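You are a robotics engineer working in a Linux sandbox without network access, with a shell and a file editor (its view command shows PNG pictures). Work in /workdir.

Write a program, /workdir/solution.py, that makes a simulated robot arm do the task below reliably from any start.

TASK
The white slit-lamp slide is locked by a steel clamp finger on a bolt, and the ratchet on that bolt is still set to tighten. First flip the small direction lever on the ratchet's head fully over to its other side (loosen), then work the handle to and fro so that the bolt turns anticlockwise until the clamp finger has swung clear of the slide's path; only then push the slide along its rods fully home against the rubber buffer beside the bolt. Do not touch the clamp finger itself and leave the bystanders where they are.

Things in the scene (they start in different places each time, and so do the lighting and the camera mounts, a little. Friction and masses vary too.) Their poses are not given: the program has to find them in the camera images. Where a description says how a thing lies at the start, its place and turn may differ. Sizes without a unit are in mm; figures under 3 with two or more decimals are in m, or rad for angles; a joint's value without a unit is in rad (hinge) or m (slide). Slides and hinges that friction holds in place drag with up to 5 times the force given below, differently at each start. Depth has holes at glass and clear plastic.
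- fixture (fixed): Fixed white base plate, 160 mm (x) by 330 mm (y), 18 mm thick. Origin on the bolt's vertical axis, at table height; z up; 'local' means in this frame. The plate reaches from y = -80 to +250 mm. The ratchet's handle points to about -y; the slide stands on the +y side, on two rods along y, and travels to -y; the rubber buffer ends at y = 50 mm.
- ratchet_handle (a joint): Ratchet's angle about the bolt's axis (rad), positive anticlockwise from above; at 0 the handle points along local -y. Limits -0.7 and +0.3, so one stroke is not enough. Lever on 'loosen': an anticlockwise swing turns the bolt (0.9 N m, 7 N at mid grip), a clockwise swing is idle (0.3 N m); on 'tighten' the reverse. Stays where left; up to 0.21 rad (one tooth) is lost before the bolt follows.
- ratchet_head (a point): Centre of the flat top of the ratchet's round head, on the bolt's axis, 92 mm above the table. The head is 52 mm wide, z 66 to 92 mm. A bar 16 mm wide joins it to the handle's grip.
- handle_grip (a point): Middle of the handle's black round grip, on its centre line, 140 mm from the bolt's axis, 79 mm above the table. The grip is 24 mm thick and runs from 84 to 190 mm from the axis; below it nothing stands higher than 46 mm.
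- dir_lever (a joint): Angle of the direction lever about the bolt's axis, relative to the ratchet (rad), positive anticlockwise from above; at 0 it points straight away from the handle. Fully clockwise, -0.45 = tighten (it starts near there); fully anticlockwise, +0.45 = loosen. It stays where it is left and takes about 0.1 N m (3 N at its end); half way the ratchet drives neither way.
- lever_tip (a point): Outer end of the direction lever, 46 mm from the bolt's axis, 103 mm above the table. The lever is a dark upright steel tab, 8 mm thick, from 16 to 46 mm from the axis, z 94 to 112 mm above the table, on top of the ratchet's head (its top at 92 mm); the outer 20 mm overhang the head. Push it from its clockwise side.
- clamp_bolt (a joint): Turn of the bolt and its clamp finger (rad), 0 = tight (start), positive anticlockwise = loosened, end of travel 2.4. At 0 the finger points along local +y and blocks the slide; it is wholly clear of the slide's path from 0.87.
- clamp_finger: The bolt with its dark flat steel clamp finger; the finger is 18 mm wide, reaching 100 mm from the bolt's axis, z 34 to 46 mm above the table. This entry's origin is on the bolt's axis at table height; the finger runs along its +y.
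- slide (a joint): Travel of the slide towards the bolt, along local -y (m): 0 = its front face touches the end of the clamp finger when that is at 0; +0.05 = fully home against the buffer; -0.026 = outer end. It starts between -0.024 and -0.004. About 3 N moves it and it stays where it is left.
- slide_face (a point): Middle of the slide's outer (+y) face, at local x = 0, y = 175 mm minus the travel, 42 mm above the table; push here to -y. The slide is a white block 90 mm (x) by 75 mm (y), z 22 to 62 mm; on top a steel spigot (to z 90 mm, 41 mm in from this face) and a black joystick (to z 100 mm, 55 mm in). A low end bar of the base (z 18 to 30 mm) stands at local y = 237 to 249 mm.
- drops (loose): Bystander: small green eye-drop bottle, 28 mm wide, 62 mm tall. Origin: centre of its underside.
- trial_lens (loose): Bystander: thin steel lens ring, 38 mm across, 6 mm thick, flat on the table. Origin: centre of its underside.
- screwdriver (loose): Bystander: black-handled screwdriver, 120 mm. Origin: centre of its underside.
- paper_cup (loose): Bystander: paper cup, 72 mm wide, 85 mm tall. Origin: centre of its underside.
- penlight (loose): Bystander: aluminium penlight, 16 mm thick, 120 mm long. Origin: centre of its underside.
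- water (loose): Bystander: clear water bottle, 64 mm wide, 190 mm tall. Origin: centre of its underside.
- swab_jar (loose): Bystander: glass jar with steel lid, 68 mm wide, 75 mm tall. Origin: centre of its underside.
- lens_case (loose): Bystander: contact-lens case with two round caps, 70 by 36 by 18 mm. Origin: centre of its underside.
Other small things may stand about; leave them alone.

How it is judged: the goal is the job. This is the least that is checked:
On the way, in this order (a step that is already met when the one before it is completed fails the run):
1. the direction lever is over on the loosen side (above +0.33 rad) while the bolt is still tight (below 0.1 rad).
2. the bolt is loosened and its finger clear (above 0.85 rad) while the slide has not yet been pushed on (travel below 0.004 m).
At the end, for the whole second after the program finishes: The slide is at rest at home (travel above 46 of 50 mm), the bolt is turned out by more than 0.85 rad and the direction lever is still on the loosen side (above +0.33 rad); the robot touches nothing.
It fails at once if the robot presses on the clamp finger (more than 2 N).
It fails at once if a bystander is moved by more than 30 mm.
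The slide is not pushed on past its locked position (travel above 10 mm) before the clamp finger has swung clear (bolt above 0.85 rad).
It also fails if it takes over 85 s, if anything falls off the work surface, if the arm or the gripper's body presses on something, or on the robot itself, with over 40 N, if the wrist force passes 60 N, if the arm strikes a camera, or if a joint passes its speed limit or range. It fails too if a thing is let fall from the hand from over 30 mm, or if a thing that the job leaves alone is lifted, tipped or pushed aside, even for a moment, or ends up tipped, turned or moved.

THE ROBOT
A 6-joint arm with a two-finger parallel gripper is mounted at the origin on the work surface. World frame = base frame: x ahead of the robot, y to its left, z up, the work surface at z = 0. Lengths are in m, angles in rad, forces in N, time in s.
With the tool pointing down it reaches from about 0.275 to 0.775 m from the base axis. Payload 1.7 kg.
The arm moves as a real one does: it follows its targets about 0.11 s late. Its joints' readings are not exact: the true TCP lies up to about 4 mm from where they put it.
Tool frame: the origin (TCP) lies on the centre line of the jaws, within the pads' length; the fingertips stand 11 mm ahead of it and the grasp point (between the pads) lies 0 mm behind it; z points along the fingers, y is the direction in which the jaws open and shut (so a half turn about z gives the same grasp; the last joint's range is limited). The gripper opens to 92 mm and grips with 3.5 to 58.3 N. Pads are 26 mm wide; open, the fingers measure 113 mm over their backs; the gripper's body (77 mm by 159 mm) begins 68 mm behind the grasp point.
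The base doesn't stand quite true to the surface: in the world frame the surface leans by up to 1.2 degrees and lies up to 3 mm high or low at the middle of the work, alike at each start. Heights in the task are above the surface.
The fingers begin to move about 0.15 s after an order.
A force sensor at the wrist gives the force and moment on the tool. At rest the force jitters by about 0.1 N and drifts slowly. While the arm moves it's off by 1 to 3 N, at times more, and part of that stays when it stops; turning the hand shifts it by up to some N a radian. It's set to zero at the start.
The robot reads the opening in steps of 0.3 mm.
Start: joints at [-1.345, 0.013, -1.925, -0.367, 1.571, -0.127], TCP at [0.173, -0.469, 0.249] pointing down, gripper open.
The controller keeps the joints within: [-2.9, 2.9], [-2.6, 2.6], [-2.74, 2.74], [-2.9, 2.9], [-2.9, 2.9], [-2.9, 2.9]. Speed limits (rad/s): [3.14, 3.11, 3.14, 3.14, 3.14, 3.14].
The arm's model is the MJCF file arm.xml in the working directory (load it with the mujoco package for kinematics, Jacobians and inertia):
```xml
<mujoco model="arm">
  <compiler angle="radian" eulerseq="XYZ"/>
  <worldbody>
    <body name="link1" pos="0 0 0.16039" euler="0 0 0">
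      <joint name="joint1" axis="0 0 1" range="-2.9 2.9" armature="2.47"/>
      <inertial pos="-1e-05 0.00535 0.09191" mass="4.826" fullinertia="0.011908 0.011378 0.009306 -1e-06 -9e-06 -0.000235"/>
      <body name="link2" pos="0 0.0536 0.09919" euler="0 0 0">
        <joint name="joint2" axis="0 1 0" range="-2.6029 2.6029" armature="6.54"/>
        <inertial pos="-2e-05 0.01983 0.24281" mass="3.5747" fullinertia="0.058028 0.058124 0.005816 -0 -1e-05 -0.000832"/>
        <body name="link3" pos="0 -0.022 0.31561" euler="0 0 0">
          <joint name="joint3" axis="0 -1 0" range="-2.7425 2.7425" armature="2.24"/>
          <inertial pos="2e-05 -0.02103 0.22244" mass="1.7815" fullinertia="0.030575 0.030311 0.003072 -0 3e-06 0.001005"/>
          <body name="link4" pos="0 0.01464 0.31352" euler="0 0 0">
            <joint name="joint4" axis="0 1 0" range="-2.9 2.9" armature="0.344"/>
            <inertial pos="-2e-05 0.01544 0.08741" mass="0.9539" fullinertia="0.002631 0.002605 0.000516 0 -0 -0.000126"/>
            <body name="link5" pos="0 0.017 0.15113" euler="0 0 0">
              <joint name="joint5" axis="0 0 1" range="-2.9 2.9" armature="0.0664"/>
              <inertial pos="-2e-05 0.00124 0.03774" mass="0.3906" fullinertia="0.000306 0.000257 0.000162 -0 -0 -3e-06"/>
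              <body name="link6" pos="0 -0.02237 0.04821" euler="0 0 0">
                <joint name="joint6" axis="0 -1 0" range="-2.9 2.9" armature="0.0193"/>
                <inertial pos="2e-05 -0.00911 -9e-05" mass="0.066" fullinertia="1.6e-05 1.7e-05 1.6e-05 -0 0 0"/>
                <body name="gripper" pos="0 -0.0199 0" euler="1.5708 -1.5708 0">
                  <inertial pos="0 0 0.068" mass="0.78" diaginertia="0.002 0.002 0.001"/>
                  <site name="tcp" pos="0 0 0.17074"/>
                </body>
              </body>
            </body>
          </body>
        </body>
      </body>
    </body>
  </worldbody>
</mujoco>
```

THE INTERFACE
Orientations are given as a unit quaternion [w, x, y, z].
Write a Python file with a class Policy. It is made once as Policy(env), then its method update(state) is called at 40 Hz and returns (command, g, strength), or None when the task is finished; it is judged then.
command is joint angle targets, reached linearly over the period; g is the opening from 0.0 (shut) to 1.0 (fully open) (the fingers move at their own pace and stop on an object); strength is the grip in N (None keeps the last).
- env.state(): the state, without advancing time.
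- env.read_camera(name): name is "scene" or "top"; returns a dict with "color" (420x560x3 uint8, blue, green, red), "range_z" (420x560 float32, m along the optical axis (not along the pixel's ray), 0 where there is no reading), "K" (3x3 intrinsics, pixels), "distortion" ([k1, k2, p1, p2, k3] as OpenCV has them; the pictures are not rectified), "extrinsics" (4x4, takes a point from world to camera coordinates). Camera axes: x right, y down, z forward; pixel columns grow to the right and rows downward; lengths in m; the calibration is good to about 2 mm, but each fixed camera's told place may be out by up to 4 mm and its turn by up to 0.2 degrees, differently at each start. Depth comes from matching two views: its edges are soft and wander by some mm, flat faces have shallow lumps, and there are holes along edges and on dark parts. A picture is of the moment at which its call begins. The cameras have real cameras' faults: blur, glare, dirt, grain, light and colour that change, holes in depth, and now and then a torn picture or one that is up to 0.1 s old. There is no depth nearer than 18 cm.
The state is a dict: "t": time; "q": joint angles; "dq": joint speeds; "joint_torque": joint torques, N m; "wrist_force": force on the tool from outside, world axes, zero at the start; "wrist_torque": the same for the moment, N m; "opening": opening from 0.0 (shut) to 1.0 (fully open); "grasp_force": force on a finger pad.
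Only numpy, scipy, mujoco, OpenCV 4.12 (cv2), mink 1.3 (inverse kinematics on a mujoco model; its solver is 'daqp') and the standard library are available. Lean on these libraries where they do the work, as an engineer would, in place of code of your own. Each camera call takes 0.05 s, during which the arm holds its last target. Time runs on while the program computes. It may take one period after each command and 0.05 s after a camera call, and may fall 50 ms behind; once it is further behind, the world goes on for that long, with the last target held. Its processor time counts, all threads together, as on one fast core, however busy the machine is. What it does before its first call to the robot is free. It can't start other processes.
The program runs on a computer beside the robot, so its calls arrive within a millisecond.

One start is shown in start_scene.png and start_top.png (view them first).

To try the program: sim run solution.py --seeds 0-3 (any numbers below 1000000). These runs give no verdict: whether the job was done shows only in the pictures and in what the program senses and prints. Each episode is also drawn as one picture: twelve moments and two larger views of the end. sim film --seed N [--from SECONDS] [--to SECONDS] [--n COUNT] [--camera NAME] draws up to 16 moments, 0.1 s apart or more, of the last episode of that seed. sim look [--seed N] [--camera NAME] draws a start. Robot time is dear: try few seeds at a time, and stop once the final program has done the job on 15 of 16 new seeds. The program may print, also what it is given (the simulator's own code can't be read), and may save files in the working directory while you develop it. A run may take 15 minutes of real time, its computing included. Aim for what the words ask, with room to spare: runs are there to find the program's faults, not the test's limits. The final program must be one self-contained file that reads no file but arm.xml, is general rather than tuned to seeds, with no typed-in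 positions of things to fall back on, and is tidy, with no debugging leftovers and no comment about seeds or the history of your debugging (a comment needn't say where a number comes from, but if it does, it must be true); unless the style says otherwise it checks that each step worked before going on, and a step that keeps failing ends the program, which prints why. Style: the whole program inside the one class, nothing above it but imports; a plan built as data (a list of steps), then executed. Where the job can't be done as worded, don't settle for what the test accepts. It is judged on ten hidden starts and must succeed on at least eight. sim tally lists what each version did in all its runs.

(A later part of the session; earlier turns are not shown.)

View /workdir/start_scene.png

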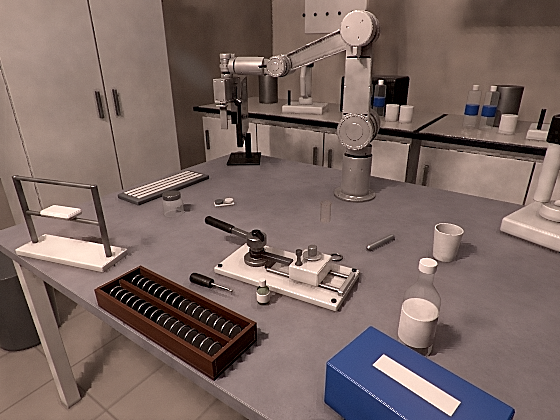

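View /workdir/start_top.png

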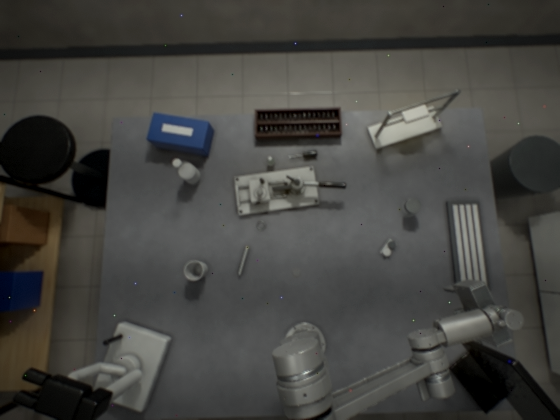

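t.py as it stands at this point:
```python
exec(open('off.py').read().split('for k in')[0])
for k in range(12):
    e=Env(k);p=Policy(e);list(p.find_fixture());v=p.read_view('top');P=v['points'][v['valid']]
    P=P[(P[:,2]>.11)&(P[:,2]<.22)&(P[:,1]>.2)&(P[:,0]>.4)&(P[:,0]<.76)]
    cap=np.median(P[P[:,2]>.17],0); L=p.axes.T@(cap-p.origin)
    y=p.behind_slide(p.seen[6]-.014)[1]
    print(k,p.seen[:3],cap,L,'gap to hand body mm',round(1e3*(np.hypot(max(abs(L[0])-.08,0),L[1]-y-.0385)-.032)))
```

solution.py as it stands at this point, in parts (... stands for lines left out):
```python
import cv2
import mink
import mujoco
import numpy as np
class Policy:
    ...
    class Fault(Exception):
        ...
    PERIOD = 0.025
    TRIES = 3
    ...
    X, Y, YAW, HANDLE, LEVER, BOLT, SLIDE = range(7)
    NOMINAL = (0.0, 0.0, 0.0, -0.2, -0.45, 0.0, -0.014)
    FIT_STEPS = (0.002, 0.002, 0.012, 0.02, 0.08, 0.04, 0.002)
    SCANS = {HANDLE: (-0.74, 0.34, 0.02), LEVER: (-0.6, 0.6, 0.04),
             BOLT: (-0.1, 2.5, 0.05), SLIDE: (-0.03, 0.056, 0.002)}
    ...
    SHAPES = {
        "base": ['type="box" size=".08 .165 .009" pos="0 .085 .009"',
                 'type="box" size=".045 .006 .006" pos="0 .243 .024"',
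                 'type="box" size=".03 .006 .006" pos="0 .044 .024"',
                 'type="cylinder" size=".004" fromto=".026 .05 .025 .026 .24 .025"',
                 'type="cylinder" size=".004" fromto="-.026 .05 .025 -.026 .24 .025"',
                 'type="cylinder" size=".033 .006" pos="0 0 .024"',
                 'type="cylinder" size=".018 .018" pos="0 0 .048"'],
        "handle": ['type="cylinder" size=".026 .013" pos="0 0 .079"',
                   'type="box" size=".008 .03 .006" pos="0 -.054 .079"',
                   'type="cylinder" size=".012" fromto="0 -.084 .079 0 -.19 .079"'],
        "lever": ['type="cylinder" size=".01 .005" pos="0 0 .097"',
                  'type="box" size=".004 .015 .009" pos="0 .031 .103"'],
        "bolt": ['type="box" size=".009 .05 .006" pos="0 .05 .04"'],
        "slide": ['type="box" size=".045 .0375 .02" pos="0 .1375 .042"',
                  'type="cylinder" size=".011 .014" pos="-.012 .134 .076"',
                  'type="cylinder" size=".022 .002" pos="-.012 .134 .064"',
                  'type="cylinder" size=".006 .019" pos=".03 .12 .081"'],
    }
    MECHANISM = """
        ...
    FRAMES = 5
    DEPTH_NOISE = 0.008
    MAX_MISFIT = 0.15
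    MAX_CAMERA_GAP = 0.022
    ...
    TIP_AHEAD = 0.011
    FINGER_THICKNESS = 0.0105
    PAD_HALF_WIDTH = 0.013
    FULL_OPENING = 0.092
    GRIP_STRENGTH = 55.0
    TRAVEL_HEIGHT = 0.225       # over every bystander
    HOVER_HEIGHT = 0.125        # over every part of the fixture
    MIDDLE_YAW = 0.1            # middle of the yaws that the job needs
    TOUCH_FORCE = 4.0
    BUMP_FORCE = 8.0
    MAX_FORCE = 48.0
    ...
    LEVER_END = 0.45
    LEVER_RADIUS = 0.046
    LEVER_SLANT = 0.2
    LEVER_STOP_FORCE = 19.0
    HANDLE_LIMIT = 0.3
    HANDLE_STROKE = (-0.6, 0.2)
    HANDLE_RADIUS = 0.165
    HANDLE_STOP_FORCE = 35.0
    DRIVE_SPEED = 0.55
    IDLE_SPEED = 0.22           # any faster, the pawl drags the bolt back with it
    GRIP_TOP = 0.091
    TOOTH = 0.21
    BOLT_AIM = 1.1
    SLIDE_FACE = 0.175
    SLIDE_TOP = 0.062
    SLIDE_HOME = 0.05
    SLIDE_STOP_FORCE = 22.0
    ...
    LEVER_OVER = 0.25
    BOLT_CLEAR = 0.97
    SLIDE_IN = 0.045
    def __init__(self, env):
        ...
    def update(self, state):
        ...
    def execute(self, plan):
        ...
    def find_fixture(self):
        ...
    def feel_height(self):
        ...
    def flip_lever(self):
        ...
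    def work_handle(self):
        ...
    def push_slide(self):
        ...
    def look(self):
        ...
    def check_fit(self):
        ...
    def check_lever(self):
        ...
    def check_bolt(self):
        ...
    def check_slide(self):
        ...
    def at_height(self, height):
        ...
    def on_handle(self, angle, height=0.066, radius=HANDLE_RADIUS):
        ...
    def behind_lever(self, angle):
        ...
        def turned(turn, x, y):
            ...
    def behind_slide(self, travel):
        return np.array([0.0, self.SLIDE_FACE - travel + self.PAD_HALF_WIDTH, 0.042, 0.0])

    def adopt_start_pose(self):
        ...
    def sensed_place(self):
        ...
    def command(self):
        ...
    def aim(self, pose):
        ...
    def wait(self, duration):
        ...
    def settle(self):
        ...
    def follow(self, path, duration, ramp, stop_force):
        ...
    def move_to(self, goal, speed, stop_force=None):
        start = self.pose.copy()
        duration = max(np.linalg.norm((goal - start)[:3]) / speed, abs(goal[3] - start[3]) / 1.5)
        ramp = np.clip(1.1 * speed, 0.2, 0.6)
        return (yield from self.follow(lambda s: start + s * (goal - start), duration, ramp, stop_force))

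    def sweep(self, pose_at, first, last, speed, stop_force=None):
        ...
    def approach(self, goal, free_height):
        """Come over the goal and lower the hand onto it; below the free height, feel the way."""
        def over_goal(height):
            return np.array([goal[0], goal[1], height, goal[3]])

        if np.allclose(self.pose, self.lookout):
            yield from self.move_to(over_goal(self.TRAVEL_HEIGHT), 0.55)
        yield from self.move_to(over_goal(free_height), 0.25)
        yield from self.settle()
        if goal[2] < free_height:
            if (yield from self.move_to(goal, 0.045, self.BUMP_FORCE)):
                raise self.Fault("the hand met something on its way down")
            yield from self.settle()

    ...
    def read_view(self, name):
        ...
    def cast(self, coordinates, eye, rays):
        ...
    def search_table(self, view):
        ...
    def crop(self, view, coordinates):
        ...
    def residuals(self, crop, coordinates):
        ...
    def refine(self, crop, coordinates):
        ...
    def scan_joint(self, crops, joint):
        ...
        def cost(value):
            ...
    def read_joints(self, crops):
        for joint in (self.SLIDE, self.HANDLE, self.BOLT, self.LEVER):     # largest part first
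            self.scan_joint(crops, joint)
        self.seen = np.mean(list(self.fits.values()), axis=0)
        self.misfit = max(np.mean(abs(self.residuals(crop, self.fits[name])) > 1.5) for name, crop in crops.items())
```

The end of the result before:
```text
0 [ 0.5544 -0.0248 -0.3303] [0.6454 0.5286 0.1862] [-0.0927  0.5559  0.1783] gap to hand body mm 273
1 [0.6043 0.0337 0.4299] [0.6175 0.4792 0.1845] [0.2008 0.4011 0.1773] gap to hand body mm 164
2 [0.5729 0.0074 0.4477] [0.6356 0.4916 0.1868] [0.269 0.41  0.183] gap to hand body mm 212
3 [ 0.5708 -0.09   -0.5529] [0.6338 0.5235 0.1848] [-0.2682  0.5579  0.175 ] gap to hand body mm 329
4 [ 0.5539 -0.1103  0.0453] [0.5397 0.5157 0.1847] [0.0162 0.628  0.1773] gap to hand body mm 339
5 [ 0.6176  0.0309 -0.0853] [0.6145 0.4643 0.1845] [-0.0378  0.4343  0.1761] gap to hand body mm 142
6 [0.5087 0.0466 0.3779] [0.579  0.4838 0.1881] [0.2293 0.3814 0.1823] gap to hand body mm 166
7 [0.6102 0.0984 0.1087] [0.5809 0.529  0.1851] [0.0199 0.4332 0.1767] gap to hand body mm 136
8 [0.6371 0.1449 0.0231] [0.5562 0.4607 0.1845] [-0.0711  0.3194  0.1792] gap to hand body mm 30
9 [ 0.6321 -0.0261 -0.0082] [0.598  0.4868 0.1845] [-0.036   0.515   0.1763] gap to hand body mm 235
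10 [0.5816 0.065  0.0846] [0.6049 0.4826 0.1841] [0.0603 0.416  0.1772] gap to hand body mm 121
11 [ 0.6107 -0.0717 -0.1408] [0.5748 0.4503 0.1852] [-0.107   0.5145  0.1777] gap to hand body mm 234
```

```bash
cd /workdir; sed -i 's/self.PAD_HALF_WIDTH, 0.042, 0.0/self.PAD_HALF_WIDTH, 0.047, 0.0/' solution.py; sed -n 1,330p solution.py; sim run solution.py --seeds 8;  sim run solution.py --seeds 100-103
```

```text
import cv2
import mink
import mujoco
import numpy as np


class Policy:
    """Flip the ratchet's lever, ratchet the clamp finger clear, push the slide home.

    The mechanism is found by fitting a ray-cast model of it to the depth pictures of both cameras.
    A hand pose is (x, y, z, yaw): the fingertips' place in the fixture's frame and the direction
    in which the jaws open, with the tool pointing down. Actions are generators that yield one
    command per control period.
    """

    class Fault(Exception):
        """A step did not work; the message says why."""

    PERIOD = 0.025
    TRIES = 3

    # The model's coordinates: the fixture's pose on the table, then its four joints.
    X, Y, YAW, HANDLE, LEVER, BOLT, SLIDE = range(7)
    NOMINAL = (0.0, 0.0, 0.0, -0.2, -0.45, 0.0, -0.014)
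    FIT_STEPS = (0.002, 0.002, 0.012, 0.02, 0.08, 0.04, 0.002)
    SCANS = {HANDLE: (-0.74, 0.34, 0.02), LEVER: (-0.6, 0.6, 0.04),
             BOLT: (-0.1, 2.5, 0.05), SLIDE: (-0.03, 0.056, 0.002)}
    # Sizes are from the task's description; those of the trim it leaves out are judged from pictures.
    SHAPES = {
        "base": ['type="box" size=".08 .165 .009" pos="0 .085 .009"',
                 'type="box" size=".045 .006 .006" pos="0 .243 .024"',
                 'type="box" size=".03 .006 .006" pos="0 .044 .024"',
                 'type="cylinder" size=".004" fromto=".026 .05 .025 .026 .24 .025"',
                 'type="cylinder" size=".004" fromto="-.026 .05 .025 -.026 .24 .025"',
                 'type="cylinder" size=".033 .006" pos="0 0 .024"',
                 'type="cylinder" size=".018 .018" pos="0 0 .048"'],
        "handle": ['type="cylinder" size=".026 .013" pos="0 0 .079"',
                   'type="box" size=".008 .03 .006" pos="0 -.054 .079"',
                   'type="cylinder" size=".012" fromto="0 -.084 .079 0 -.19 .079"'],
        "lever": ['type="cylinder" size=".01 .005" pos="0 0 .097"',
                  'type="box" size=".004 .015 .009" pos="0 .031 .103"'],
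        "bolt": ['type="box" size=".009 .05 .006" pos="0 .05 .04"'],
        "slide": ['type="box" size=".045 .0375 .02" pos="0 .1375 .042"',
                  'type="cylinder" size=".011 .014" pos="-.012 .134 .076"',
                  'type="cylinder" size=".022 .002" pos="-.012 .134 .064"',
                  'type="cylinder" size=".006 .019" pos=".03 .12 .081"'],
    }
    MECHANISM = """
        <mujoco><worldbody><geom type="plane" size="0 0 1"/>
          <body>
            <joint type="slide" axis="1 0 0"/><joint type="slide" axis="0 1 0"/><joint/>{base}
            <body><joint/>{handle}<body><joint/>{lever}</body></body>
            <body><joint/>{bolt}</body>
            <body><joint type="slide" axis="0 -1 0"/>{slide}</body>
          </body>
        </worldbody></mujoco>"""
    FRAMES = 5
    DEPTH_NOISE = 0.008
    MAX_MISFIT = 0.15
    MAX_CAMERA_GAP = 0.022

    # The hand.
    TIP_AHEAD = 0.011
    FINGER_THICKNESS = 0.0105
    PAD_HALF_WIDTH = 0.013
    FULL_OPENING = 0.092
    GRIP_STRENGTH = 55.0
    TRAVEL_HEIGHT = 0.225       # over every bystander
    HOVER_HEIGHT = 0.125        # over every part of the fixture
    MIDDLE_YAW = 0.1            # middle of the yaws that the job needs
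    TOUCH_FORCE = 4.0
    BUMP_FORCE = 8.0
    MAX_FORCE = 48.0

    # The mechanism. Each stop force lies above the greatest drag of its joint.
    LEVER_END = 0.45
    LEVER_RADIUS = 0.046
    LEVER_SLANT = 0.2
    LEVER_STOP_FORCE = 19.0
    HANDLE_LIMIT = 0.3
    HANDLE_STROKE = (-0.6, 0.2)
    HANDLE_RADIUS = 0.165
    HANDLE_STOP_FORCE = 35.0
    DRIVE_SPEED = 0.55
    IDLE_SPEED = 0.22           # any faster, the pawl drags the bolt back with it
    GRIP_TOP = 0.091
    TOOTH = 0.21
    BOLT_AIM = 1.1
    SLIDE_FACE = 0.175
    SLIDE_TOP = 0.062
    SLIDE_HOME = 0.05
    SLIDE_STOP_FORCE = 22.0

    # What the cameras must see. For the lever and the slide they only confirm a stop that was felt.
    LEVER_OVER = 0.25
    BOLT_CLEAR = 0.97
    SLIDE_IN = 0.045

    def __init__(self, env):
        self.env = env
        self.arm = mink.Configuration(mujoco.MjModel.from_xml_path("arm.xml"))
        self.sensed_arm = mink.Configuration(self.arm.model)
        self.tcp_task = mink.FrameTask("tcp", "site", position_cost=1.0, orientation_cost=0.3)
        self.limits = [mink.ConfigurationLimit(self.arm.model)]
        # Each shape has a body of its own: mj_multiRay can miss the ends of compound bodies.
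        parts = {name: "".join(f"<body><geom {shape}/></body>" for shape in shapes)
                 + '<inertial pos="0 0 0" mass="1" diaginertia="1 1 1"/>'
                 for name, shapes in self.SHAPES.items()}
        self.model = mujoco.MjModel.from_xml_string(self.MECHANISM.format(**parts))
        self.data = mujoco.MjData(self.model)

        self.state = env.state()
        self.arm.update(self.state["q"])
        self.opening = 1.0
        self.tare = np.zeros(3)
        self.fits = {}          # the model's coordinates as each camera sees them
        self.seen = None        # their mean
        self.misfit = 1.0       # the share of pixels that the model does not explain
        self.origin = None      # the fixture's frame in the world
        self.axes = None
        self.pose = None        # the commanded hand pose
        self.lookout = None     # the start pose, in which the arm hides nothing from the cameras
        self.lookout_rotation = self.arm.get_transform_frame_to_world("tcp", "site").rotation()

        plan = [
            # (name, actions, checks)
            ("find the fixture", [self.find_fixture], [self.check_fit]),
            ("feel the ratchet's height", [self.feel_height], []),
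            ("flip the lever", [self.flip_lever, self.look], [self.check_lever]),
            ("ratchet the finger clear", [self.work_handle, self.look], [self.check_bolt]),
            ("push the slide home", [self.push_slide, self.look], [self.check_slide]),
            ("confirm the bolt and the lever", [], [self.check_bolt, self.check_lever]),
        ]
        self.commands = self.execute(plan)

    def update(self, state):
        self.state = state
        return next(self.commands, None)

    def execute(self, plan):
        for name, actions, checks in plan:
            for attempt in range(1, self.TRIES + 1):
                try:
                    for action in actions:
                        yield from action()
                    print(f"{self.state['t']:.1f} s, {name}:", ", ".join(["ok"] + [check() for check in checks]))
                    break
                except self.Fault as fault:
                    print(f"{self.state['t']:.1f} s, {name}: try {attempt} failed, {fault}")
                    if self.pose is not None:
                        yield from self.look()
            else:
                print(f"Stopped: could not {name}.")
                return
        print("Done.")

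    # ---------------------------------------------------------------- steps

    def find_fixture(self):
        yield from self.wait(self.PERIOD)
        views = {name: self.read_view(name) for name in ("top", "scene")}
        guess = self.search_table(views["top"])
        crops = {name: self.crop(view, guess) for name, view in views.items()}
        self.fits = {name: guess.copy() for name in crops}
        self.scan_joint(crops, self.HANDLE)
        self.fits = {name: self.refine(crop, self.fits[name]) for name, crop in crops.items()}
        self.read_joints(crops)

        lean = np.mean([view["lean"] for view in views.values()], axis=0)
        level = np.mean([view["level"] for view in views.values()], axis=0)
        table = cv2.Rodrigues(lean)[0]
        self.origin = level + table @ [self.seen[self.X], self.seen[self.Y], 0.0]
        self.axes = table @ mink.SO3.from_z_radians(self.seen[self.YAW]).as_matrix()
        yield from self.wait(self.PERIOD)

    def feel_height(self):
        """Touch the top of the grip, so that heights hold in the arm's own terms."""
        if self.pose is None:
            self.adopt_start_pose()
        self.opening = 0.0
        start = self.GRIP_TOP + 0.016
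        yield from self.approach(self.on_handle(self.seen[self.HANDLE], start, radius=0.11), start)
        touched = yield from self.move_to(self.at_height(self.GRIP_TOP - 0.014), 0.012, self.TOUCH_FORCE)
        error = self.sensed_place()[2] - self.GRIP_TOP
        yield from self.move_to(self.at_height(self.HOVER_HEIGHT + max(error, 0.0)), 0.15)
        if not touched or abs(error) > 0.012:
            raise self.Fault("the grip was not felt where it was seen")
        self.origin = self.origin + self.axes[:, 2] * error
        self.pose[2] -= error

    def flip_lever(self):
        """Sweep the shut fingers round just above the head until the lever is felt at its stop."""
        self.opening = 0.0
        first = self.seen[self.HANDLE] - self.LEVER_END - 0.35
        last = self.HANDLE_LIMIT + self.LEVER_END + 0.3     # a stiff lever carries the ratchet along
        yield from self.approach(self.behind_lever(first), self.HOVER_HEIGHT)
        stopped = yield from self.sweep(self.behind_lever, first, last, 0.35, self.LEVER_STOP_FORCE)
        reached = self.pose[3] - self.LEVER_SLANT
        yield from self.sweep(self.behind_lever, reached, reached - 0.25, 1.0)
        if not stopped:
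            raise self.Fault("the lever's stop was not felt")

    def work_handle(self):
        """Swing the grip to and fro between the jaws, with enough play for the arc not to bind.

        The first swing loosens: an idle swing is heavy while the bolt is still on its seat.
        """
        back, forward = self.HANDLE_STROKE
        angle = self.seen[self.HANDLE]
        to_go = self.BOLT_AIM - self.seen[self.BOLT] - max(forward - angle - self.TOOTH, 0.0)
        strokes = int(np.ceil(to_go / (forward - back - self.TOOTH)))
        wide, snug = 0.06 / self.FULL_OPENING, 0.028 / self.FULL_OPENING

        self.opening = wide
        yield from self.approach(self.on_handle(angle), self.GRIP_TOP + 0.012)
        self.opening = snug
        yield from self.wait(0.4)
        for goal in [forward] + [back, forward] * strokes:
            speed = self.DRIVE_SPEED if goal > angle else self.IDLE_SPEED
            jammed = yield from self.sweep(self.on_handle, angle, goal, speed, self.HANDLE_STOP_FORCE)
            if jammed:
                break
            angle = goal
        self.opening = wide
        yield from self.wait(0.4)
        if jammed:
            raise self.Fault("the handle jammed")

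    def push_slide(self):
        """Push the slide's outer face with the shut fingers until the buffer is felt."""
        self.check_bolt()
        self.opening = 0.0
        yield from self.approach(self.behind_slide(self.seen[self.SLIDE] - 0.014), self.SLIDE_TOP + 0.012)
        for travel, speed in ((self.SLIDE_HOME - 0.01, 0.035), (self.SLIDE_HOME + 0.016, 0.01)):
            stopped = yield from self.move_to(self.behind_slide(travel), speed, self.SLIDE_STOP_FORCE)
            if stopped:
                break
        yield from self.move_to(self.pose + [0.0, 0.012, 0.0, 0.0], 0.05)
        if not stopped:
            raise self.Fault("the buffer was not felt")

    def look(self):
        """Withdraw the arm and measure the mechanism's joints."""
        if not np.allclose(self.pose, self.lookout):
            yield from self.move_to(self.at_height(self.TRAVEL_HEIGHT), 0.3)
            yield from self.move_to(self.lookout, 0.55)
        self.read_joints({name: self.crop(self.read_view(name), fit) for name, fit in self.fits.items()})
        yield from self.wait(self.PERIOD)

    # --------------------------------------------------------------- checks

    def check_fit(self):
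        gap = np.linalg.norm((self.fits["top"] - self.fits["scene"])[:2])
        report = f"{self.misfit:.0%} of the depth disagrees, the cameras differ by {gap * 1000:.0f} mm"
        if self.misfit > self.MAX_MISFIT or gap > self.MAX_CAMERA_GAP:
            raise self.Fault(report)
        return report

    def check_lever(self):
        report = f"lever seen at {self.seen[self.LEVER]:+.2f} rad"
        if self.seen[self.LEVER] < self.LEVER_OVER:
            raise self.Fault(report)
        return report

    def check_bolt(self):
        report = f"bolt seen at {self.seen[self.BOLT]:.2f} rad"
        if self.seen[self.BOLT] < self.BOLT_CLEAR:
            raise self.Fault(report)
        return report

    def check_slide(self):
        report = f"slide seen at {self.seen[self.SLIDE] * 1000:.0f} mm"
        if self.seen[self.SLIDE] < self.SLIDE_IN:
            raise self.Fault(report)
        return report

    # ----------------------------------------------------------- hand poses

    def at_height(self, height):
        return np.array([self.pose[0], self.pose[1], height, self.pose[3]])

    def on_handle(self, angle, height=0.066, radius=HANDLE_RADIUS):
        return np.array([radius * np.sin(angle), -radius * np.cos(angle), height, angle])

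    def behind_lever(self, angle):
        """A finger's back against the lever's clockwise side, slanted to bear on the very tip."""
        def turned(turn, x, y):
            return mink.SO3.from_z_radians(turn).apply(np.array([x, y, 0.0]))[:2]

        yaw = angle + self.LEVER_SLANT
        place = turned(angle, 0.004, self.LEVER_RADIUS) + turned(yaw, self.FINGER_THICKNESS, -0.002)
        return np.array([*place, 0.097, yaw])

    def behind_slide(self, travel):
        return np.array([0.0, self.SLIDE_FACE - travel + self.PAD_HALF_WIDTH, 0.047, 0.0])

    def adopt_start_pose(self):
        """Express the start pose in the fixture's frame, on the half turn that suits the last joint."""
        q = self.state["q"]
        jaws = self.axes.T @ self.lookout_rotation.as_matrix()[:, 1]
        yaw = np.arctan2(jaws[1], jaws[0])
        # The yaw at which the last joint is at mid range once the arm faces the fixture.
        neutral = yaw + np.arctan2(self.origin[1], self.origin[0]) - q[0] + q[5]
        yaw -= np.pi * np.round((neutral - self.MIDDLE_YAW) / np.pi)
        self.lookout = np.array([*self.sensed_place(), yaw])
        self.pose = self.lookout.copy()

    def sensed_place(self):
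        """The fingertips' place in the fixture's frame, by the joints' readings."""
        self.sensed_arm.update(self.state["q"])
        tcp = self.sensed_arm.get_transform_frame_to_world("tcp", "site")
        return self.axes.T @ (tcp.apply(np.array([0.0, 0.0, self.TIP_AHEAD])) - self.origin)

    # --------------------------------------------------------------- motion

    def command(self):
        return self.arm.q.copy(), self.opening, self.GRIP_STRENGTH

    def aim(self, pose):
        """Solve the joints for a hand pose."""
        rotation = mink.SO3.from_z_radians(pose[3] - self.lookout[3]) @ self.lookout_rotation
        place = self.origin + self.axes @ pose[:3] + [0.0, 0.0, self.TIP_AHEAD]
        self.tcp_task.set_target(mink.SE3.from_rotation_and_translation(rotation, place))
        for _ in range(2):
            velocity = mink.solve_ik(self.arm, [self.tcp_task], self.PERIOD, "daqp", 1e-6, limits=self.limits)
            self.arm.integrate_inplace(velocity, self.PERIOD)
        self.pose = np.array(pose)

    def wait(self, duration):
        for _ in range(round(duration / self.PERIOD)):
seed 8: ran (56.67 s, 3.89 s of it while the program computed)
  peaks (forces smoothed over 0.04 s; joint_speed as a share of its limit): {'wrist_N': 32.65, 'joint_speed': 0.54}
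  printed:
    2.0 s, find the fixture: ok, 8% of the depth disagrees, the cameras differ by 2 mm
    7.2 s, feel the ratchet's height: ok
    19.6 s, flip the lever: ok, lever seen at +0.50 rad
    42.0 s, ratchet the finger clear: ok, bolt seen at 1.45 rad
    55.4 s, push the slide home: ok, slide seen at 50 mm
    55.4 s, confirm the bolt and the lever: ok, bolt seen at 1.45 rad, lever seen at +0.52 rad
    Done.
seed 8 drawn, picture: /workdir/pics/film_22_8.png
1 run
seed 100: ran (52.19 s, 3.12 s of it while the program computed)
  peaks (forces smoothed over 0.04 s; joint_speed as a share of its limit): {'wrist_N': 26.01, 'joint_speed': 0.5}
  printed:
    2.1 s, find the fixture: ok, 3% of the depth disagrees, the cameras differ by 12 mm
    7.1 s, feel the ratchet's height: ok
    17.8 s, flip the lever: ok, lever seen at +0.48 rad
    38.3 s, ratchet the finger clear: ok, bolt seen at 1.47 rad
    50.9 s, push the slide home: ok, slide seen at 50 mm
    50.9 s, confirm the bolt and the lever: ok, bolt seen at 1.43 rad, lever seen at +0.46 rad
    Done.
seed 101: ran (53.95 s, 2.42 s of it while the program computed)
  peaks (forces smoothed over 0.04 s; joint_speed as a share of its limit): {'wrist_N': 29.39, 'joint_speed': 0.47}
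  printed:
    1.7 s, find the fixture: ok, 2% of the depth disagrees, the cameras differ by 4 mm
    6.7 s, feel the ratchet's height: ok
    17.6 s, flip the lever: ok, lever seen at +0.40 rad
    39.8 s, ratchet the finger clear: ok, bolt seen at 1.15 rad
    52.6 s, push the slide home: ok, slide seen at 50 mm
    52.6 s, confirm the bolt and the lever: ok, bolt seen at 1.15 rad, lever seen at +0.46 rad
    Done.
seed 102: ran (52.36 s, 2.38 s of it while the program computed)
  peaks (forces smoothed over 0.04 s; joint_speed as a share of its limit): {'wrist_N': 31.87, 'joint_speed': 0.47}
  printed:
    1.9 s, find the fixture: ok, 3% of the depth disagrees, the cameras differ by 7 mm
    6.7 s, feel the ratchet's height: ok
    17.5 s, flip the lever: ok, lever seen at +0.50 rad
    38.9 s, ratchet the finger clear: ok, bolt seen at 1.43 rad
    51.1 s, push the slide home: ok, slide seen at 50 mm
    51.1 s, confirm the bolt and the lever: ok, bolt seen at 1.43 rad, lever seen at +0.46 rad
    Done.
seed 103: ran (49.61 s, 3.03 s of it while the program computed)
  peaks (forces smoothed over 0.04 s; joint_speed as a share of its limit): {'wrist_N': 25.26, 'joint_speed': 0.7}
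  printed:
    2.0 s, find the fixture: ok, 2% of the depth disagrees, the cameras differ by 12 mm
    6.2 s, feel the ratchet's height: ok
    16.5 s, flip the lever: ok, lever seen at +0.46 rad
    36.2 s, ratchet the finger clear: ok, bolt seen at 1.43 rad
    48.3 s, push the slide home: ok, slide seen at 50 mm
    48.3 s, confirm the bolt and the lever: ok, bolt seen at 1.43 rad, lever seen at +0.46 rad
    Done.
seed 100 drawn, picture: /workdir/pics/film_26_100.png
seed 101 drawn, picture: /workdir/pics/film_26_101.png
seed 102 drawn, picture: /workdir/pics/film_26_102.png
seed 103 drawn, picture: /workdir/pics/film_26_103.png
4 run
```

View /workdir/pics/film_22_8.png

View /workdir/pics/film_26_101.png

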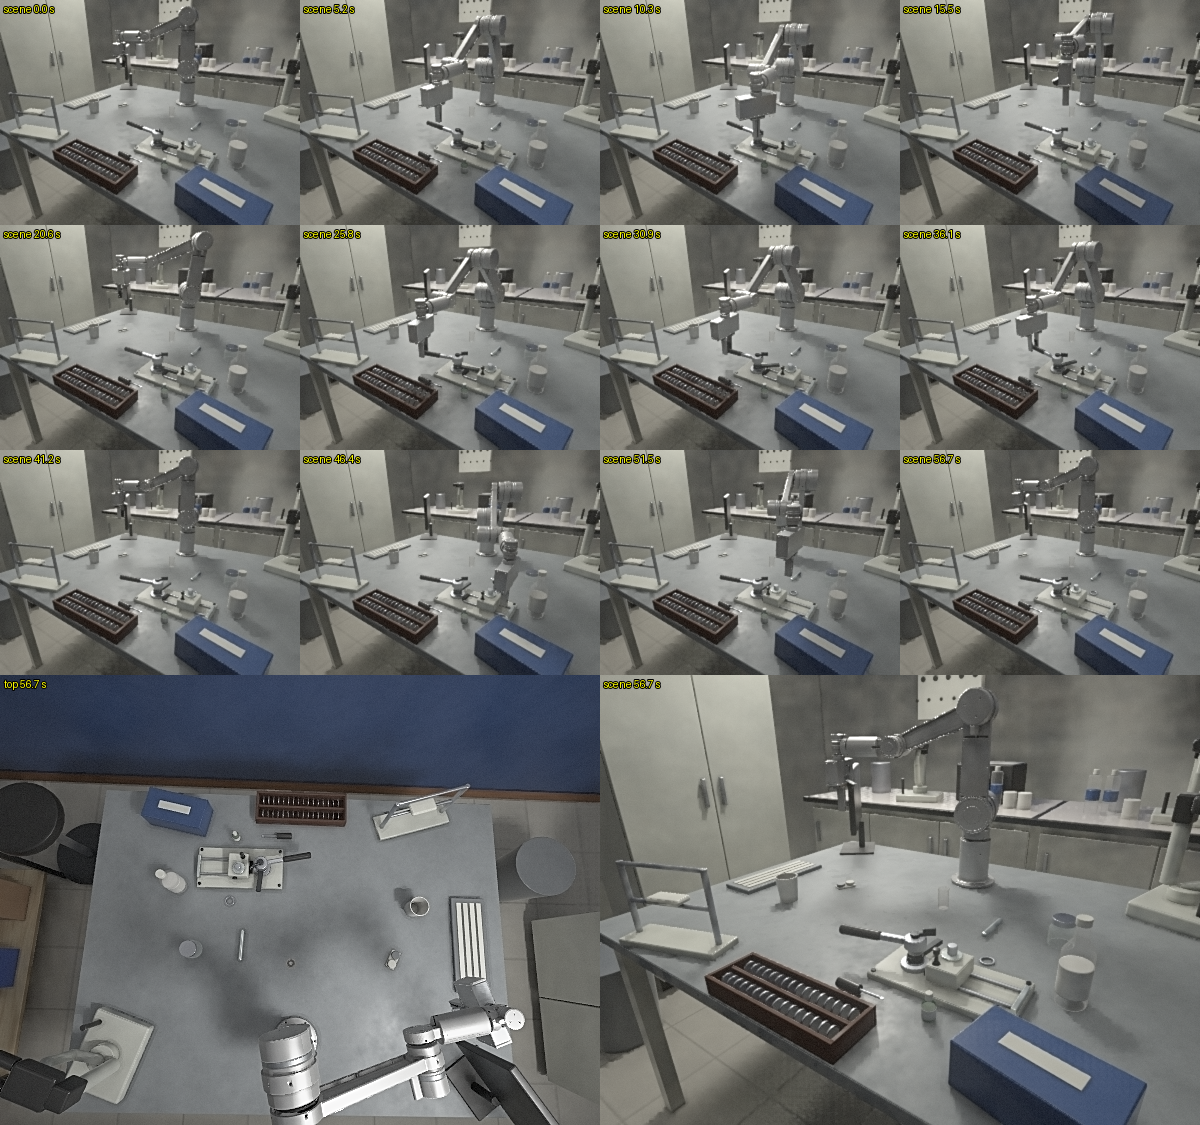

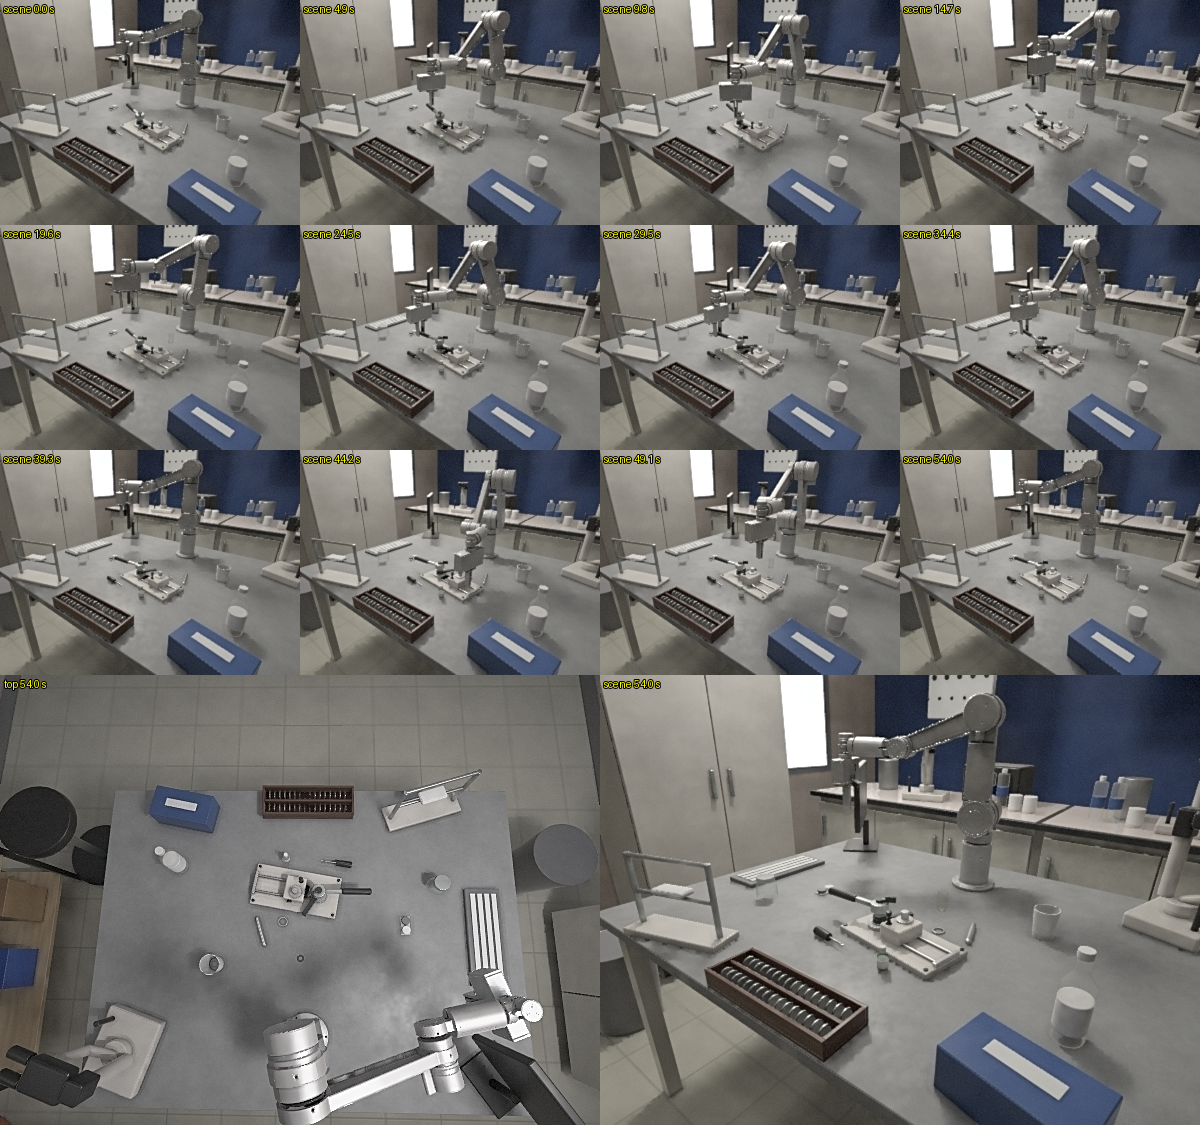

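```bash
cd /workdir; python - <<'E'
s=open('solution.py').read()
def rep(a,b):
    global s
    assert s.count(a)==1,a
    s=s.replace(a,b)
i=s.index("        self.misfit = max(")
s=s[:i].rstrip('\n')+'''

    def missing_share(self, crop, coordinates):
        """The share of the model's raised parts that a camera sees through; things in front don't count."""
        errors = self.residuals(crop, coordinates)
        raised = crop["heights"] + errors * self.DEPTH_NOISE > 0.035
        return np.mean(errors[raised] > 2.0) if raised.any() else 1.0
'''
rep("        self.misfit = 1.0       # the share of pixels that the model does not explain\n","        self.missing = 1.0      # the share of the fitted model that the cameras do not see\n")
rep('''        self.read_joints(crops)

''','''        self.read_joints(crops)
        self.missing = max(self.missing_share(crop, self.fits[name]) for name, crop in crops.items())

''')
rep("{self.misfit:.0%} of the depth disagrees","{self.missing:.0%} of the model is not seen")
rep("self.misfit > self.MAX_MISFIT","self.missing > self.MAX_MISSING")
rep("MAX_MISFIT = 0.15","MAX_MISSING = 0.25")
rep("abs(goal[3] - start[3]) / 1.5","abs(goal[3] - start[3]) / 1.2")
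s=s.replace("self.lookout, 0.55)","self.lookout, self.TRAVEL_SPEED)").replace("TRAVEL_HEIGHT), 0.55)","TRAVEL_HEIGHT), self.TRAVEL_SPEED)")
rep("    HOVER_HEIGHT = 0.125 ","    HOVER_HEIGHT = 0.125 ")
rep("    TRAVEL_HEIGHT = 0.225 ","    TRAVEL_SPEED = 0.5\n    TRAVEL_HEIGHT = 0.225 ")
rep("# any faster, the pawl drags the bolt back with it","# on a fast idle swing the pawl drags the bolt back with it")
open('solution.py','w').write(s)
E
cat > t.py <<'E'
exec(open('off.py').read().split('for k in')[0])
for k in range(12):
    e=Env(k);p=Policy(e);list(p.find_fixture());v=p.read_view('top');x=p.fits['top'].copy()
    x[0]-=.17*np.sin(x[2]);x[1]+=.17*np.cos(x[2]);x[2]+=np.pi;c=p.crop(v,x);x=p.refine(c,x)
    print(k,p.check_fit(),'| fitted back to front:',round(p.missing_share(c,x),2))
for X,Y,A in itertools.product((.48,.65),(-.14,.16),(-.6,-.1,.1,.6)):
    p=Policy(e);p.origin=np.array([X,Y,0]);p.axes=mink.SO3.from_z_radians(A).as_matrix();p.adopt_start_pose();Q=[];err=0
    def run(g):
        global err
        for c in g:
            Q.append(c[0]);t=p.arm.get_transform_frame_to_world('tcp','site').apply(np.array([0,0,.011]));err=max(err,np.linalg.norm(t-p.origin-p.axes@p.pose[:3]))
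    def back(): run(p.move_to(p.at_height(.225),.3));run(p.move_to(p.lookout,.5))
    run(p.approach(p.on_handle(-.4,.107,.11),.107));run(p.move_to(p.at_height(.125),.15));run(p.approach(p.behind_lever(-1.2),.125));run(p.sweep(p.behind_lever,-1.2,1.05,1));back()
    run(p.approach(p.on_handle(-.4),.1));run(p.sweep(p.on_handle,-.4,-.6,.5));run(p.sweep(p.on_handle,-.6,.2,.55));back()
    run(p.approach(p.behind_slide(-.038),.074));run(p.move_to(p.behind_slide(.05),.1));back()
    Q=np.array(Q);print(X,Y,A,'speed',(abs(np.diff(Q,axis=0)).max(0)*40/3.14).round(2),'q6',abs(Q[:,5]).max().round(2),'q3',Q[:,2].min().round(2),'ik mm',round(err*1e3,1))
E
python t.py
```

```text
0 3% of the model is not seen, the cameras differ by 12 mm | fitted back to front: 0.67
1 2% of the model is not seen, the cameras differ by 7 mm | fitted back to front: 0.68
2 3% of the model is not seen, the cameras differ by 3 mm | fitted back to front: 0.62
3 2% of the model is not seen, the cameras differ by 7 mm | fitted back to front: 0.62
4 3% of the model is not seen, the cameras differ by 4 mm | fitted back to front: 0.64
5 4% of the model is not seen, the cameras differ by 5 mm | fitted back to front: 0.62
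6 4% of the model is not seen, the cameras differ by 5 mm | fitted back to front: 0.68
7 4% of the model is not seen, the cameras differ by 3 mm | fitted back to front: 0.65
8 6% of the model is not seen, the cameras differ by 1 mm | fitted back to front: 0.63
9 4% of the model is not seen, the cameras differ by 8 mm | fitted back to front: 0.66
10 3% of the model is not seen, the cameras differ by 2 mm | fitted back to front: 0.64
11 3% of the model is not seen, the cameras differ by 7 mm | fitted back to front: 0.63
0.48 -0.14 -0.6 speed [0.27 0.26 0.26 0.37 0.   0.47] q6 2.54 q3 -2.56 ik mm 0.0
0.48 -0.14 -0.1 speed [0.41 0.28 0.22 0.38 0.   0.73] q6 2.29 q3 -2.3 ik mm 0.0
0.48 -0.14 0.1 speed [0.43 0.31 0.24 0.39 0.   0.66] q6 2.11 q3 -2.31 ik mm 0.0
0.48 -0.14 0.6 speed [0.5  0.4  0.32 0.49 0.   0.49] q6 1.64 q3 -2.66 ik mm 0.0
0.48 0.16 -0.6 speed [0.43 0.37 0.51 0.46 0.   0.37] q6 1.93 q3 -2.69 ik mm 0.0
0.48 0.16 -0.1 speed [0.4  0.31 0.37 0.39 0.   0.46] q6 2.43 q3 -2.58 ik mm 0.0
0.48 0.16 0.1 speed [0.39 0.3  0.32 0.36 0.   0.48] q6 2.64 q3 -2.5 ik mm 0.0
0.48 0.16 0.6 speed [0.6  0.46 0.31 0.38 0.   0.55] q6 2.21 q3 -2.48 ik mm 0.0
0.65 -0.14 -0.6 speed [0.3  0.36 0.6  0.27 0.   0.43] q6 2.46 q3 -2.03 ik mm 0.0
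0.65 -0.14 -0.1 speed [0.36 0.32 0.47 0.27 0.   0.63] q6 2.38 q3 -2.11 ik mm 0.0
0.65 -0.14 0.1 speed [0.37 0.35 0.56 0.28 0.   0.53] q6 2.19 q3 -2.14 ik mm 0.0
0.65 -0.14 0.6 speed [ 0.39 12.8  25.73 13.01  0.01  0.46] q6 1.72 q3 -2.32 ik mm 384.4
0.65 0.16 -0.6 speed [ 0.38 22.28 43.64 21.71  0.04  0.37] q6 2.0 q3 -2.6 ik mm 481.8
0.65 0.16 -0.1 speed [0.37 0.39 0.63 0.27 0.   0.43] q6 2.51 q3 -2.26 ik mm 0.0
0.65 0.16 0.1 speed [0.35 0.33 0.5  0.27 0.   0.45] q6 2.72 q3 -2.29 ik mm 0.0
0.65 0.16 0.6 speed [0.47 0.38 0.61 0.27 0.   0.46] q6 2.15 q3 -2.36 ik mm 0.0
```

```bash
cd /workdir; python - <<'E'
s=open('solution.py').read()
def rep(a,b):
    global s
    assert s.count(a)==1,a
    s=s.replace(a,b)
rep("self.limits = [mink.ConfigurationLimit(self.arm.model)]",'''speeds = {self.arm.model.joint(i).name: self.MAX_JOINT_SPEED for i in range(self.arm.model.njnt)}
        self.limits = [mink.ConfigurationLimit(self.arm.model), mink.VelocityLimit(self.arm.model, speeds)]''')
rep('''        for _ in range(2):
            velocity = mink.solve_ik(self.arm, [self.tcp_task], self.PERIOD, "daqp", 1e-6, limits=self.limits)
            self.arm.integrate_inplace(velocity, self.PERIOD)''','''        for _ in range(2):
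            velocity = mink.solve_ik(self.arm, [self.tcp_task], self.PERIOD / 2, "daqp", 1e-6, limits=self.limits)
            self.arm.integrate_inplace(velocity, self.PERIOD / 2)''')
rep("    TRAVEL_SPEED = 0.5\n","    MAX_JOINT_SPEED = 2.6\n    WORK_REACH = 0.815          # from the base axis, at the fixture's height\n    TRAVEL_REACH = 0.77\n    TRAVEL_SPEED = 0.5\n")
rep("self.move_to(self.at_height(self.TRAVEL_HEIGHT), 0.3)","self.move_to(self.overhead(self.pose), 0.3)")
rep('''        def over_goal(height):
            return np.array([goal[0], goal[1], height, goal[3]])

''','''        if np.hypot(*self.in_world(goal)[:2]) > self.WORK_REACH:
            raise self.Fault("the place is out of reach")
''')
rep("over_goal(self.TRAVEL_HEIGHT)","self.overhead(goal)")
rep("over_goal(free_height)","np.array([*goal[:2], free_height, goal[3]])")
rep("place = self.origin + self.axes @ pose[:3] + [","place = self.in_world(pose) + [")
rep('''    def at_height(self, height):
        return np.array([self.pose[0], self.pose[1], height, self.pose[3]])
''','''    def in_world(self, pose):
        return self.origin + self.axes @ pose[:3]

    def at_height(self, height):
        return np.array([*self.pose[:2], height, self.pose[3]])

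    def overhead(self, pose):
        """Over a pose at the travel height, drawn in where the arm would be stretched straight."""
        place = self.in_world(np.array([*pose[:2], self.TRAVEL_HEIGHT]))
        place[:2] *= min(1.0, self.TRAVEL_REACH / np.hypot(*place[:2]))
        return np.array([*self.axes.T @ (place - self.origin), pose[3]])
''')
open('solution.py','w').write(s)
t=open('t.py').read()
t=t.replace("range(12)","range(1)").replace("p.at_height(.225)","p.overhead(p.pose)").replace("itertools.product((.48,.65),(-.14,.16),(-.6,-.1,.1,.6))","[(.48,-.14,-.1),(.48,.16,.6),(.65,-.14,.6),(.65,.16,-.35),(.65,.16,.1)]")
open('t.py','w').write(t)
E
python t.py && sim run solution.py --seeds 200-207
```

```text
0 3% of the model is not seen, the cameras differ by 12 mm | fitted back to front: 0.67
0.48 -0.14 -0.1 speed [0.41 0.28 0.22 0.38 0.   0.73] q6 2.29 q3 -2.3 ik mm 0.0
0.48 0.16 0.6 speed [0.6  0.46 0.31 0.38 0.   0.55] q6 2.21 q3 -2.48 ik mm 0.0
0.65 -0.14 0.6 speed [0.39 0.37 0.59 0.29 0.   0.46] q6 1.72 q3 -2.21 ik mm 0.0
Traceback (most recent call last):
  File "/workdir/t.py", line 15, in <module>
    run(p.approach(p.behind_slide(-.038),.074));run(p.move_to(p.behind_slide(.05),.1));back()
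    ~~~^^^^^^^^^^^^^^^^^^^^^^^^^^^^^^^^^^^^^^^^
  File "/workdir/t.py", line 10, in run
    for c in g:
             ^
  File "/workdir/solution.py", line 396, in approach
    raise self.Fault("the place is out of reach")
solution.Policy.Fault: the place is out of reach
```

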